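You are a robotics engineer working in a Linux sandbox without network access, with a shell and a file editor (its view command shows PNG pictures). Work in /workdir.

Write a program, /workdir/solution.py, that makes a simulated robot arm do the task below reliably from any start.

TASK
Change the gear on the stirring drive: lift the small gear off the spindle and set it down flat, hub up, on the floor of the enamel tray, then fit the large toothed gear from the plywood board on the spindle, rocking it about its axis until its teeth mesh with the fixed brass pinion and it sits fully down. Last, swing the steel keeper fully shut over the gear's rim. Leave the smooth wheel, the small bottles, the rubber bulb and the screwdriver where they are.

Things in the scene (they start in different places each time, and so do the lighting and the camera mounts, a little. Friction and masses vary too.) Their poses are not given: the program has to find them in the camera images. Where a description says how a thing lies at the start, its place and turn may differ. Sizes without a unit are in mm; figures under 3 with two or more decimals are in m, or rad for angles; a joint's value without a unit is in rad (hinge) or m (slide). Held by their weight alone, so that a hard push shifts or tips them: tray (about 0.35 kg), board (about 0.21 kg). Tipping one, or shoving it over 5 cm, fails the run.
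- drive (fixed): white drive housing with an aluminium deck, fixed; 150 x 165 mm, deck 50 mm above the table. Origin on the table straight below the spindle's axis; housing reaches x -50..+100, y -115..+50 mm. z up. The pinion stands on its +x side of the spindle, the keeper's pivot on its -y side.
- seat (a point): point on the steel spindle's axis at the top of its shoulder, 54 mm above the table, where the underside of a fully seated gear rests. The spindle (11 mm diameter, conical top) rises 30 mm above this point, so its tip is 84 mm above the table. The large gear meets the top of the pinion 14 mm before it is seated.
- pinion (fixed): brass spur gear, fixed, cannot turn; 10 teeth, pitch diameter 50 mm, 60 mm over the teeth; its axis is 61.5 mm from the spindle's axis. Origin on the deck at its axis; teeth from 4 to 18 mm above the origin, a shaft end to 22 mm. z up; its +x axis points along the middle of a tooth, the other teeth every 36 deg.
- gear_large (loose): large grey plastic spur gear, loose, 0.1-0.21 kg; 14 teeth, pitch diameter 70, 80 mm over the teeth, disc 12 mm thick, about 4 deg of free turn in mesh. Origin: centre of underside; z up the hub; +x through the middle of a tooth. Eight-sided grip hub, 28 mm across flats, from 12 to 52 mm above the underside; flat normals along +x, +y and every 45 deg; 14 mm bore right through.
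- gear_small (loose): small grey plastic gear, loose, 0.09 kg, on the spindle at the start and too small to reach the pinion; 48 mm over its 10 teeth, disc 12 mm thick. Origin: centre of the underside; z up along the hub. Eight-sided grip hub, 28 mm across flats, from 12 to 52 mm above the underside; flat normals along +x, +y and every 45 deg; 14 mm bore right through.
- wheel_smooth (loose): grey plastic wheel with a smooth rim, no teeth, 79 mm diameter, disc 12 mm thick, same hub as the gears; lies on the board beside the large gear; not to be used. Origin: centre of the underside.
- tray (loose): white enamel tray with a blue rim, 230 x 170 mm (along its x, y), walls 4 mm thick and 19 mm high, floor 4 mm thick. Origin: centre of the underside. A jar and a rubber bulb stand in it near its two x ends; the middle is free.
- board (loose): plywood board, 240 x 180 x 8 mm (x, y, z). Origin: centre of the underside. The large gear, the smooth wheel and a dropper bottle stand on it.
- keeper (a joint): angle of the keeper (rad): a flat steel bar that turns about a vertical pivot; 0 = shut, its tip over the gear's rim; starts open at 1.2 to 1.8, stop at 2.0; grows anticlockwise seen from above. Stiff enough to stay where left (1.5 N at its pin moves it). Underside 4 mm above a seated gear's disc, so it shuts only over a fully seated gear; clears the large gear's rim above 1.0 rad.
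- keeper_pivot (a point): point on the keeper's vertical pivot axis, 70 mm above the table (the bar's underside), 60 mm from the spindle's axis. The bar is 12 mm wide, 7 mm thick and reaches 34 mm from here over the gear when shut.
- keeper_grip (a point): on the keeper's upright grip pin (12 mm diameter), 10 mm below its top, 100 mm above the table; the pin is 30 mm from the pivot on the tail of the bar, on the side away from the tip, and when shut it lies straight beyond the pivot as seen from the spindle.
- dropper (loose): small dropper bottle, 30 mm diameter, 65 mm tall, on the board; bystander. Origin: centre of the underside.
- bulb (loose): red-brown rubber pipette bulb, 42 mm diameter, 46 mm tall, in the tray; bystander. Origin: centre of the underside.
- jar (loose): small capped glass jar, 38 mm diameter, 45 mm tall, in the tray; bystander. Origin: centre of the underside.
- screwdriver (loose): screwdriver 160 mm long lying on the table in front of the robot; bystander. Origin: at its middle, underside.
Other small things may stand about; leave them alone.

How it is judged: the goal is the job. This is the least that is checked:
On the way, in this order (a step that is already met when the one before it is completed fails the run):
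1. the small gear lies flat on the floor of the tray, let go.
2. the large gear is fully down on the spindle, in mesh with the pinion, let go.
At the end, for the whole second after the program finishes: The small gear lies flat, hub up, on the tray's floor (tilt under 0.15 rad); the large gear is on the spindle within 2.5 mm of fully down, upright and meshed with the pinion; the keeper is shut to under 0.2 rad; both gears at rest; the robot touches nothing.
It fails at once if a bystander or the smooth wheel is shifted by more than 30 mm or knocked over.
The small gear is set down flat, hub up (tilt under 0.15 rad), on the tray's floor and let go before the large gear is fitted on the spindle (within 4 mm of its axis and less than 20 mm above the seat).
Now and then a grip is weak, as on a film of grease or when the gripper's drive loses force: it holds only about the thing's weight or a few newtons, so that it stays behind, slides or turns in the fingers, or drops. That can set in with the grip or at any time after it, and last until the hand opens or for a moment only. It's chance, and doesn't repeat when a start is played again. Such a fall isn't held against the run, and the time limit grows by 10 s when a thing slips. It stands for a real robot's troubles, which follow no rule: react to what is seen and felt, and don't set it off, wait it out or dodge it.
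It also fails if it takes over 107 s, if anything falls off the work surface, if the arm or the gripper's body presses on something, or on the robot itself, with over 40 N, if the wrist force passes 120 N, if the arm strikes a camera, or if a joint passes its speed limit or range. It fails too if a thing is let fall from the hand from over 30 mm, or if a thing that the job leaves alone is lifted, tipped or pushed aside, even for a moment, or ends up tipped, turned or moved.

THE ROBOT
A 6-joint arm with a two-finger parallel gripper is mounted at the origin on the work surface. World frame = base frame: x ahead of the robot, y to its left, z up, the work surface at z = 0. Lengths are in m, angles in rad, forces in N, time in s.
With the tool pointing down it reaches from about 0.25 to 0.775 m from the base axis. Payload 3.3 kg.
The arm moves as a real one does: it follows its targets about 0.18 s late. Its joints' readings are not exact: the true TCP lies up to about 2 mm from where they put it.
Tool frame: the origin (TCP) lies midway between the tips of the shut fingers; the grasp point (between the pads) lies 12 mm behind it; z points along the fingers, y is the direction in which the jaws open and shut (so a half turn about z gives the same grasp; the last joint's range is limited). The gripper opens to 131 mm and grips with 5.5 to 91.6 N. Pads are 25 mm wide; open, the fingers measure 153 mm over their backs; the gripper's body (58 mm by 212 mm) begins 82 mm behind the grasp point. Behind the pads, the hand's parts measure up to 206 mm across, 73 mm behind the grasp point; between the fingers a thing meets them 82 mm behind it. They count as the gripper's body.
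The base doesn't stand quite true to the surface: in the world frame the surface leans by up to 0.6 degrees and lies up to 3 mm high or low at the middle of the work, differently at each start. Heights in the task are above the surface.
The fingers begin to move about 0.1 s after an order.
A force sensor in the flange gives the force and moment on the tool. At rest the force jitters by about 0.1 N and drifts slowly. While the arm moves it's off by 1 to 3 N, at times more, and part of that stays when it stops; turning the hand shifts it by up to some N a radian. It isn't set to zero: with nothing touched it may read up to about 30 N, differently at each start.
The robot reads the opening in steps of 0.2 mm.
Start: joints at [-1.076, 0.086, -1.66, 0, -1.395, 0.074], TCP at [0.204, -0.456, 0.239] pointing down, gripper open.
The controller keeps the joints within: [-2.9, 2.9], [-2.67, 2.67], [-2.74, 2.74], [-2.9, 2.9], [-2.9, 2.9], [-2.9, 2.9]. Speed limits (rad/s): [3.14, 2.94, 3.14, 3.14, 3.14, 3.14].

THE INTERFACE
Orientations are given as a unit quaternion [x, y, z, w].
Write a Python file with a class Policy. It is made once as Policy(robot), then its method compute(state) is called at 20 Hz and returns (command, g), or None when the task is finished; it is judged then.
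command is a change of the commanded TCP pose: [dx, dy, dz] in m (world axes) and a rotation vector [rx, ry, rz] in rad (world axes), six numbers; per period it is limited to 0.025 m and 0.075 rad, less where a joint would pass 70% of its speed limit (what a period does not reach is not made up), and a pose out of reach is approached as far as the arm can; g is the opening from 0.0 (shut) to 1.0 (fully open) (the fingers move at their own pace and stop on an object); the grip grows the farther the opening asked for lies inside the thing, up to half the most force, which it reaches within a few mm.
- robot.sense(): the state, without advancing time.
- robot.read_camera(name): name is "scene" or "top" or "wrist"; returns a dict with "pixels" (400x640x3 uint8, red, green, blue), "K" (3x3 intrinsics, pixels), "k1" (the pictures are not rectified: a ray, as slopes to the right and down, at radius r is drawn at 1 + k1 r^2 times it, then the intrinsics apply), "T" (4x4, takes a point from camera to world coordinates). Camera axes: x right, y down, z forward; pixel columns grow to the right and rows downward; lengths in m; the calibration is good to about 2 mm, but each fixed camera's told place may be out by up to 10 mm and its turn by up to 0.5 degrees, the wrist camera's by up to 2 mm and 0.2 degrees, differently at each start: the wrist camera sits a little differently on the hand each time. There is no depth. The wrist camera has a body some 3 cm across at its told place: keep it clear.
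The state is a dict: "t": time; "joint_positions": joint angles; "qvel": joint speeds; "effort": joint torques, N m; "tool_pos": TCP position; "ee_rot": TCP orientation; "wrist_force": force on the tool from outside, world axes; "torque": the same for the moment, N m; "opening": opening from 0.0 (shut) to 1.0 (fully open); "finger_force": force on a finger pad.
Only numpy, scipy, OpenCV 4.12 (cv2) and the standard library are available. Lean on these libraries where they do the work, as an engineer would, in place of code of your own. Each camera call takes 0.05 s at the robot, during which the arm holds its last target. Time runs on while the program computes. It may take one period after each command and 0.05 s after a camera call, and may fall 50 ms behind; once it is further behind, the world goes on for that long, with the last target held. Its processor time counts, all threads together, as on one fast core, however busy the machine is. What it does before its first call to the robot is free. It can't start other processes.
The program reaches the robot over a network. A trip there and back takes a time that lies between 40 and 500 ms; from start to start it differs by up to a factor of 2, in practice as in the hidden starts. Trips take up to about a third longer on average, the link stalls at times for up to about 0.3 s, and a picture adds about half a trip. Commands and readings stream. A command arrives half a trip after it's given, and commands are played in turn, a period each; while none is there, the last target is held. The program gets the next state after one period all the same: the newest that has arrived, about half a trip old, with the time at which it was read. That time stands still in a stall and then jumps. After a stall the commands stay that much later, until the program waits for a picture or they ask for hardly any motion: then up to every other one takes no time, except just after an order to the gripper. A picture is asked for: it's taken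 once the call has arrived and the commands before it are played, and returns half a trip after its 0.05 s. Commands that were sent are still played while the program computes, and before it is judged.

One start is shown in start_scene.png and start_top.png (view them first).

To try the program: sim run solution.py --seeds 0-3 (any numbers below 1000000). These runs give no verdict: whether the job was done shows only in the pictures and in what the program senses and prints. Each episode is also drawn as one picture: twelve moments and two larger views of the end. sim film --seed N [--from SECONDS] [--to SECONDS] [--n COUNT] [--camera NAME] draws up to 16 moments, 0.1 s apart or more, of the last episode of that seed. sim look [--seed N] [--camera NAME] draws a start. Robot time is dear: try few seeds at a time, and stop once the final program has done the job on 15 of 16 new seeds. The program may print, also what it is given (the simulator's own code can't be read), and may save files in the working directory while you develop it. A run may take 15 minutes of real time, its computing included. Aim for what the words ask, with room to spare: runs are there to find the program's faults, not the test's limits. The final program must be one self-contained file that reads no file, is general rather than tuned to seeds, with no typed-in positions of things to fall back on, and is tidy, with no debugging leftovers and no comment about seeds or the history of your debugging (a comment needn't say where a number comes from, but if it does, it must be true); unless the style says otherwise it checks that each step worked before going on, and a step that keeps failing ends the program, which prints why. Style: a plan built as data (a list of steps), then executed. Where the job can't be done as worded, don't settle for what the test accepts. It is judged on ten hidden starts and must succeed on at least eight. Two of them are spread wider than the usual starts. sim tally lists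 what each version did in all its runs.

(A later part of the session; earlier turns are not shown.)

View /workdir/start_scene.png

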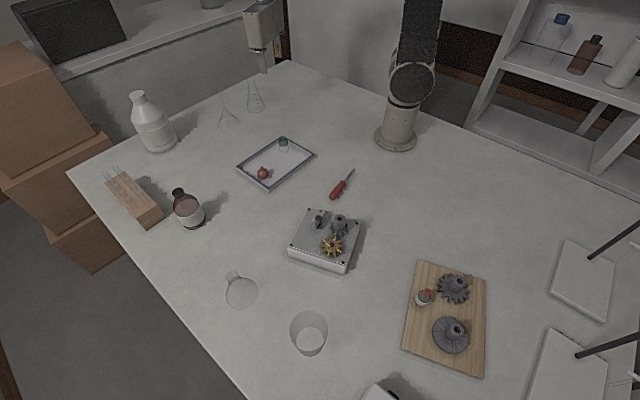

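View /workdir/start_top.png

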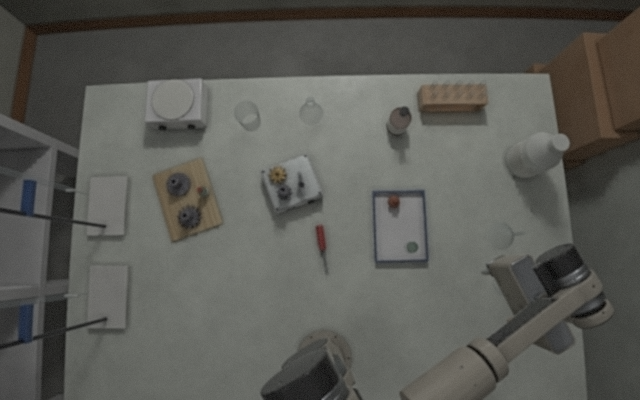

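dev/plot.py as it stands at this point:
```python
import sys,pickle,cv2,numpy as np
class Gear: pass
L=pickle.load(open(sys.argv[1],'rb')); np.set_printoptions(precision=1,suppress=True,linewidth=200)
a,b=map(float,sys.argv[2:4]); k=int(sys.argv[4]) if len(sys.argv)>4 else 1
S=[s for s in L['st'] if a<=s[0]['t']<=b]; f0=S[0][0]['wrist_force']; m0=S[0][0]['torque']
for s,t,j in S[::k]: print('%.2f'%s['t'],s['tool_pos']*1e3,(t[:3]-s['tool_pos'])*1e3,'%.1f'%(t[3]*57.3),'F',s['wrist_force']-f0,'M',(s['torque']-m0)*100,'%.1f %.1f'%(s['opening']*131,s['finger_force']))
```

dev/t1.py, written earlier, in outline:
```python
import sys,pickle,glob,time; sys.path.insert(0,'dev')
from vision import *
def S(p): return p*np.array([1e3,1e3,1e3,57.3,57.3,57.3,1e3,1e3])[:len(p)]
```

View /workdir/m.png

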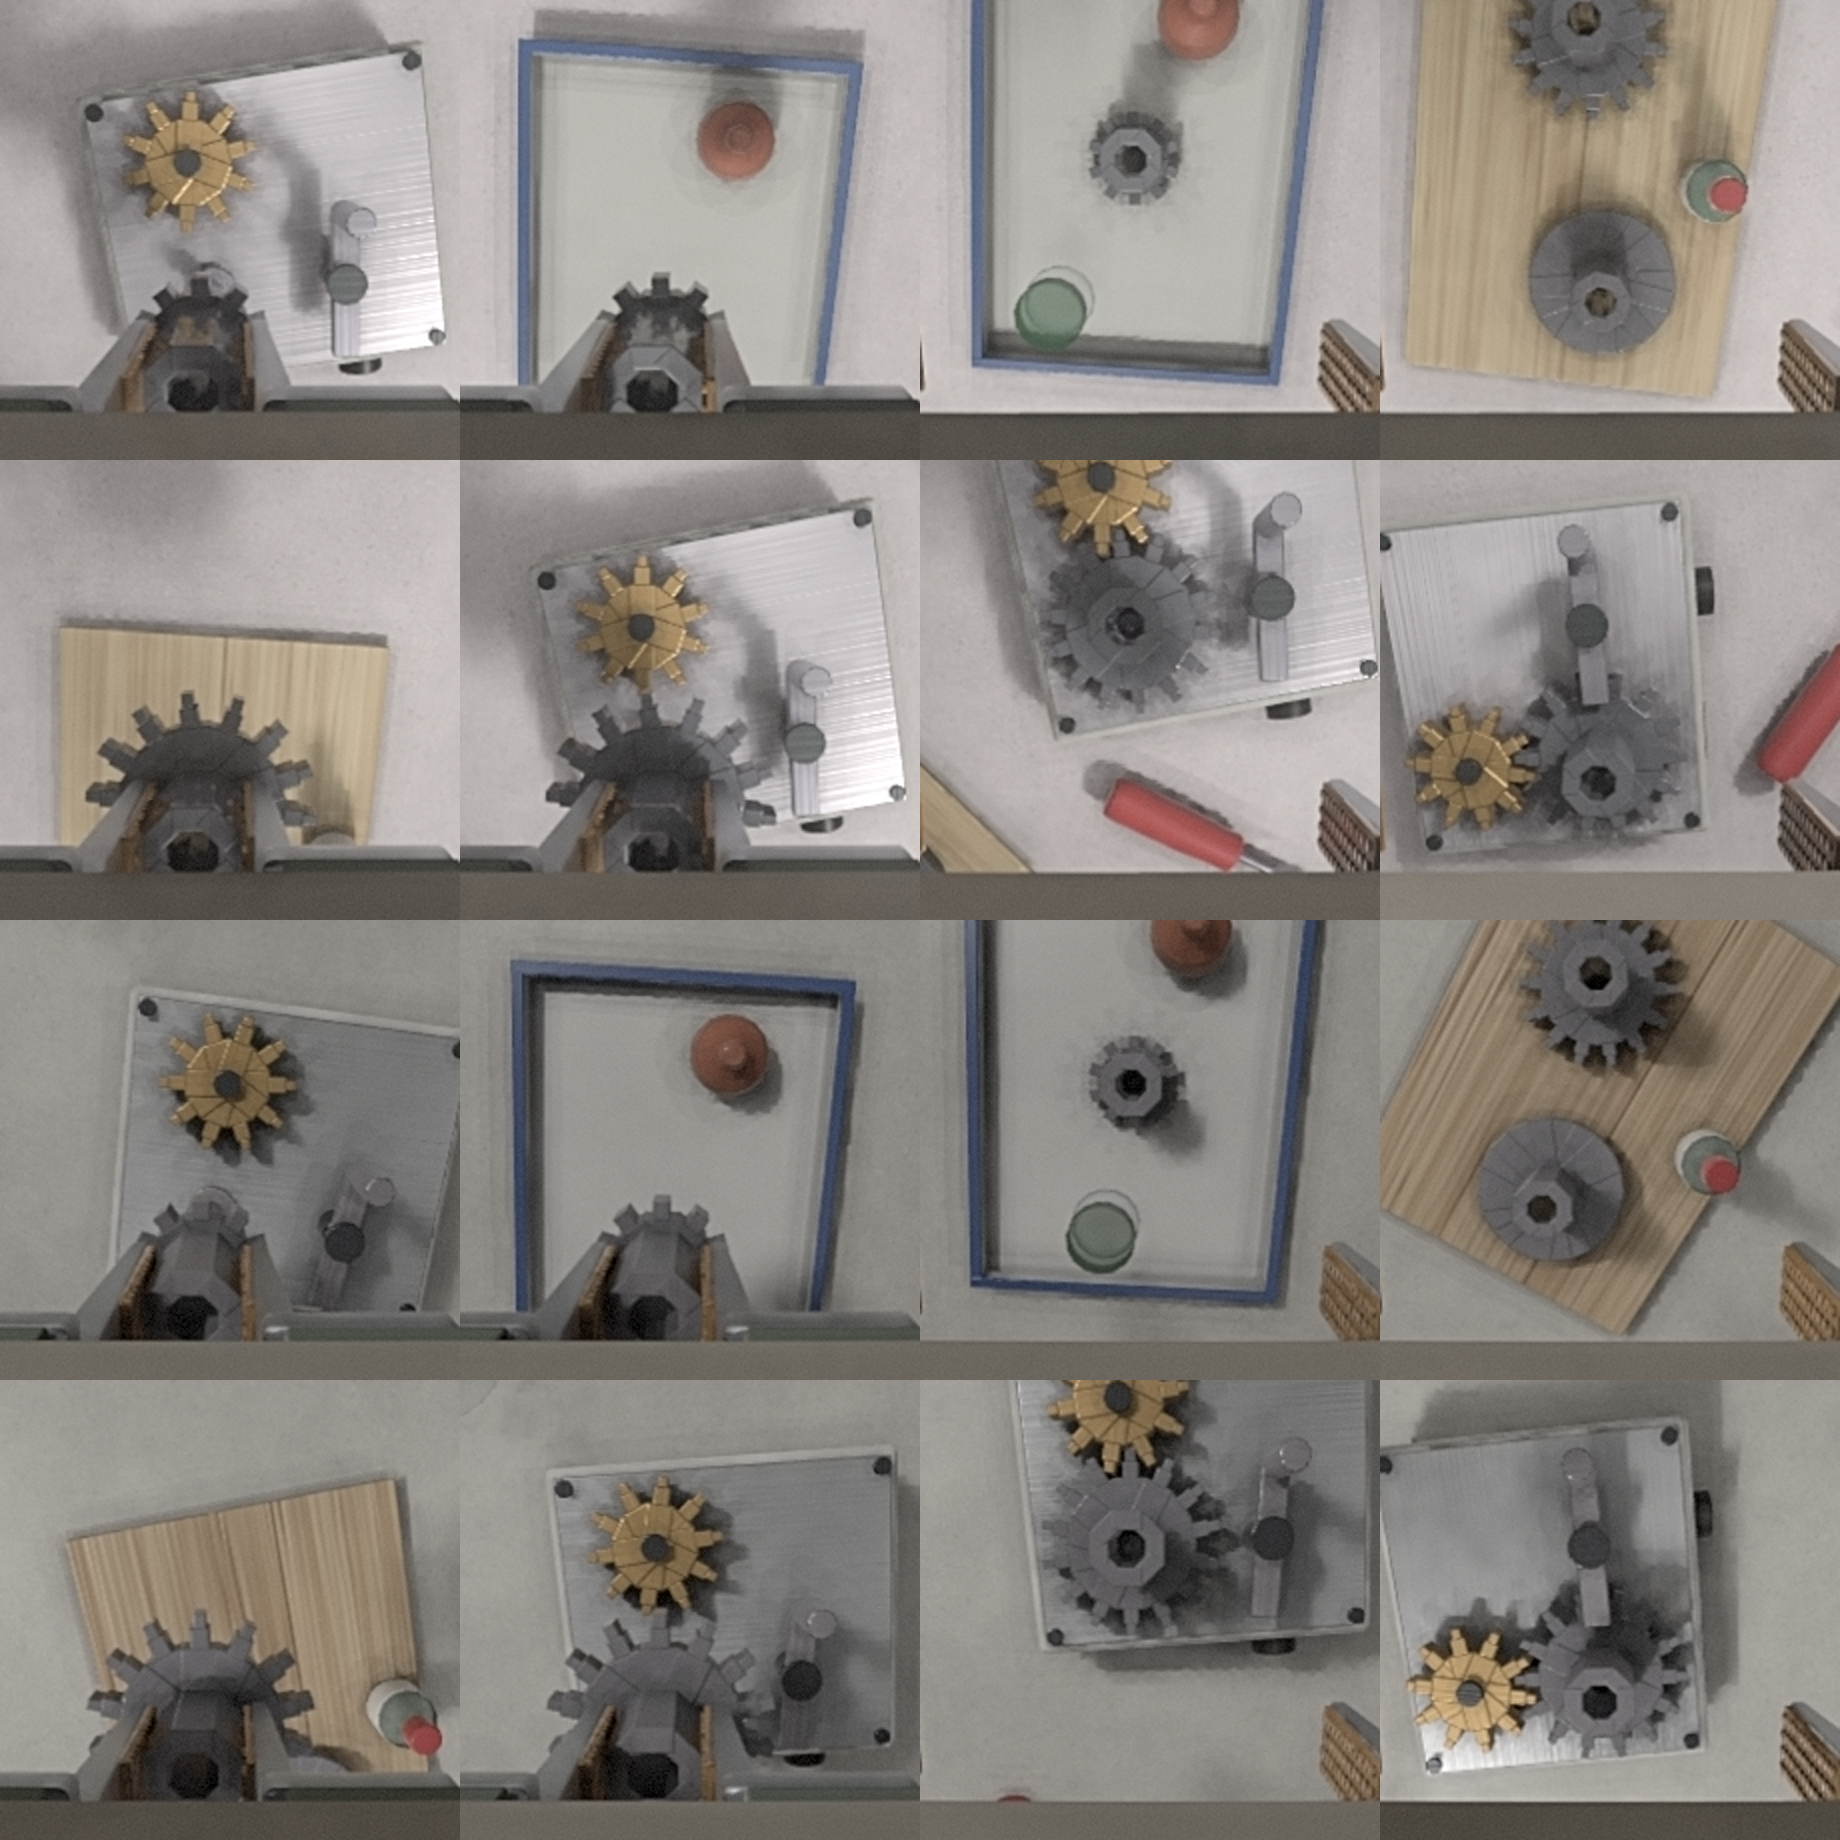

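```bash
cd /workdir; python3 dev/plot.py data/a_c623.pkl 45.3 50 3; echo; python3 dev/plot.py data/a_20b3.pkl 41.2 48 4
cat > dev/t2.py <<'E'
import sys,pickle,glob,time; sys.path.insert(0,'dev')
from t1 import *
ims=[]
for f in ['a_c623','a_20b3']:
    L=pickle.load(open(f'data/{f}.pkl','rb')); sh=[n[2][1][6:] for n in L['notes'] if n[2][0]=='drive'][0]
    for t,i,a in L['notes']:
        if a[0]=='held':
            x=L['shots'][i]; v=View(x,sh); hand=pose_of(x['st']['tool_pos'],Rotation.from_quat(x['st']['ee_rot'])*Rotation.from_rotvec([np.pi,0,0]))
            g=LARGE if 'large' in a[1] else SMALL; p=compose(hand,a[2]); print(S(compose(inverse(hand),upright(v.eye)))[:3])
            ims.append(draw(x,v,[(g.edges,p)],p[:3]+.02*UP,62,7)[100:700])
cv2.imwrite('m.png',np.vstack([np.hstack([ims[i],ims[i+4]]) for i in (1,2,3)]))
E
python3 dev/t2.py
```

View /workdir/m.png

```text
45.30 [446.8 -77.7  89.3] [-0.7  3.   2.2] -124.5 F [0. 0. 0.] M [0. 0. 0.] 15.3 0.0
45.45 [446.3 -76.9  89.6] [-0.2  2.1  1.9] -124.5 F [ 1.6 -0.6  0.5] M [ -3.3 -17.9   0.8] 30.9 0.0
45.61 [446.2 -75.7  91. ] [-0.1  0.9  5.6] -124.5 F [ 1.3 -0.1  0.1] M [ -2.2 -16.6  -0.1] 32.0 0.0
45.75 [446.2 -75.1  91.5] [-0.1  0.3 26.7] -124.5 F [ 1.9 -0.3 -0.4] M [ -3.2 -18.7   0.6] 32.0 0.0
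45.91 [443.2 -74.7  94. ] [ 2.9 -0.1 45.8] -124.5 F [ 1.1 -0.5 -1.1] M [ -3.9 -14.7   0.7] 32.0 0.0
46.04 [442.9 -74.6 109. ] [ 4.   1.1 36. ] -124.5 F [ 0.6 -0.9 -0.5] M [ -2.6 -16.6   0.8] 32.0 0.0
46.21 [445.7 -74.8 134.5] [13.1 18.6 10.5] -124.5 F [ 0.9 -0.1  0.9] M [ -2.7 -16.    0.7] 32.0 0.0
46.36 [447.2 -73.6 144.2] [30.8 45.5  0.8] -124.5 F [ 0.2 -1.8 -0.7] M [-9.9 -9.4  0.4] 41.5 0.0
46.50 [455.1 -62.2 147.3] [38.3 56.7 -2.3] -124.5 F [ 0.7 -0.3  0.8] M [-11.2  -9.4   0.4] 72.6 0.0
46.64 [470.9 -39.5 147. ] [25.9 39.  -2. ] -124.5 F [ 1.4 -0.1 -1.2] M [ -5.5 -17.7   0.6] 105.7 0.0
46.80 [488.5 -13.6 146.4] [ 8.4 13.1 -1.4] -124.5 F [ 3.1  0.9 -0.1] M [  4.2 -23.6   0.2] 129.5 0.0
46.95 [495.6  -2.4 145.5] [ 1.2  1.9 -0.5] -124.5 F [ 2.1 -0.6 -0.6] M [ -0.5 -21.    0.6] 131.0 0.0
47.09 [496.2  -1.1 145.5] [ 0.6  0.6 -0.5] -124.5 F [ 1.6 -1.2  0. ] M [ -6.5 -16.4   0.1] 131.0 0.0

41.20 [ 645.5 -133.5   89.8] [-0.2  0.4 -0.6] -0.1 F [0. 0. 0.] M [0. 0. 0.] 28.1 0.0
41.37 [ 645.5 -133.5   89.8] [-0.2  0.3 -0.6] -0.1 F [ 0.1  0.2 -0.1] M [ 0.8 -0.7  0.3] 14.0 0.0
41.60 [ 645.2 -133.5   89.6] [ 0.   0.3 -0.4] -0.1 F [-0.1 -0.3 -0.1] M [-5.9 -1.4 -0. ] 13.6 0.1
41.80 [ 645.2 -133.5   89.6] [-0.3 -4.5 -0.4] -9.3 F [ 0.1 -0.3  0.1] M [-5.  -2.5  1.3] 13.4 0.1
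42.00 [ 644.8 -135.2   89.2] [-1.  -7.4 -0.1] -18.4 F [0.5 2.  0.7] M [ 37.7 -14.3   0.1] 13.6 0.8
42.17 [ 644.1 -138.3   88.9] [-2.2 -8.8  0.2] -27.6 F [1.9 2.1 0.4] M [ 37.  -37.1   0.5] 13.6 1.0
42.40 [ 642.9 -143.4   88.9] [-3.5 -7.7  0.2] -36.8 F [-0.5  3.9 -0.2] M [37.1 10.4  3.8] 13.6 0.7
42.59 [ 641.1 -147.6   87.7] [-4.9 -7.1  1.4] -45.9 F [1.1 2.4 1.5] M [ 30.1 -26.    3.1] 13.6 0.9
42.80 [ 637.8 -151.6   85.6] [-5.3 -6.2  3.4] -55.1 F [3.4 0.9 1. ] M [ 21.5 -39.1   3.5] 13.6 0.9
42.99 [ 634.8 -154.8   85.7] [-6.5 -5.4  3.4] -64.3 F [ 2.2  1.2 -0.4] M [  8.7 -49.4   4. ] 13.6 1.0
43.19 [ 631.1 -157.7   85.6] [-6.1 -3.8  3.4] -71.2 F [3.9 0.3 0.4] M [ -4.  -55.9   4.4] 13.6 1.0
43.40 [ 626.7 -160.    85.6] [-3.5 -2.   3.4] -74.6 F [ 2.7 -1.7 -0.5] M [-15.4 -52.9   3.9] 13.6 1.0
43.59 [ 624.2 -160.9   85.6] [-2.7 -1.5  3.4] -78.0 F [ 3.5 -1.  -0.4] M [-14.5 -46.2   4.6] 13.6 0.9
43.79 [ 622.4 -161.5   85.5] [-2.7 -1.3  3.5] -81.5 F [ 2.7 -1.2  0.4] M [-18.3 -46.4   4.8] 13.6 0.9
43.98 [ 620.4 -161.9   87. ] [-2.5 -1.1  1.9] -84.9 F [ 1.9  0.3 -1.6] M [  9.2 -26.8   6. ] 13.6 0.7
44.18 [ 619.3 -162.5   88.9] [-3.1 -0.6  0.1] -88.4 F [ 2.7  0.1 -1.9] M [ 11.8 -28.6   5.8] 13.6 0.7
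44.41 [ 617.3 -162.8   89.2] [-2.1 -0.3 -0.3] -90.1 F [ 2.4  0.2 -2.1] M [ 14.3 -32.9   5.3] 13.6 0.9
44.58 [ 617.  -162.7   89.3] [-1.8 -0.4 -0.3] -90.1 F [ 8.7  5.5 -6.1] M [ 119.4 -165.2   10.4] 13.6 3.9
44.80 [ 617.  -162.7   89.3] [-1.7 -0.5 -0.3] -90.1 F [11.3  7.7 -6.2] M [ 160.9 -198.6   13. ] 13.6 4.7
44.98 [ 616.8 -162.9   89.4] [-1.5 -0.3 -0.4] -90.1 F [-0.7 -1.1  0.2] M [-10.   15.4   5.5] 15.3 0.0
45.20 [ 616.3 -163.7   89.4] [-1.   0.5 -0.4] -90.1 F [ 1.1 -0.6 -0.8] M [-0.8 -0.8  5.2] 31.8 0.0
45.39 [ 615.6 -163.6   89.4] [-0.4  0.5 18.9] -90.1 F [ 1.3  0.5 -0.6] M [ 1.6 -1.   4.8] 32.0 0.0
45.61 [ 612.3 -163.    92.7] [ 2.9 -0.2 46.9] -90.1 F [ 0.4  0.1 -2.2] M [0.6 1.8 5.2] 32.0 0.0
45.80 [ 614.1 -163.3  120.6] [ 1.2  6.2 24.4] -90.1 F [ 2.2 -0.4  0.4] M [-0.6 -2.4  4.6] 32.0 0.0
45.99 [ 616.3 -163.8  143.8] [-0.8 45.8  1.2] -90.1 F [ 1.2 -0.5  0.7] M [-1.  -3.2  5.1] 34.7 0.0
46.20 [ 616.5 -146.8  146.8] [-0.9 67.9 -1.8] -90.1 F [ 2.  -1.2  0.7] M [-10.6  -3.9   5.9] 78.5 0.0
46.39 [ 614.2 -104.9  146.1] [ 1.5 32.1 -1.1] -90.1 F [0.7 1.  0.6] M [ 4.7 -0.8  5.5] 122.7 0.0
46.59 [615.3 -77.  146.2] [ 0.4  4.2 -1.2] -90.1 F [ 1.7  1.  -1. ] M [10.6 -1.6  5.9] 130.8 0.0
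[ 66.9 -11.7 183.3]
[ 66.9 -11.6 183.5]
[ 66.8 -11.8 183. ]
[ 66.9 -11.5 183.3]
[ 67.4 -11.7 183.2]
[ 67.4 -11.9 183.3]
[ 67.2 -11.7 182.9]
[ 67.4 -11.8 183.2]
```

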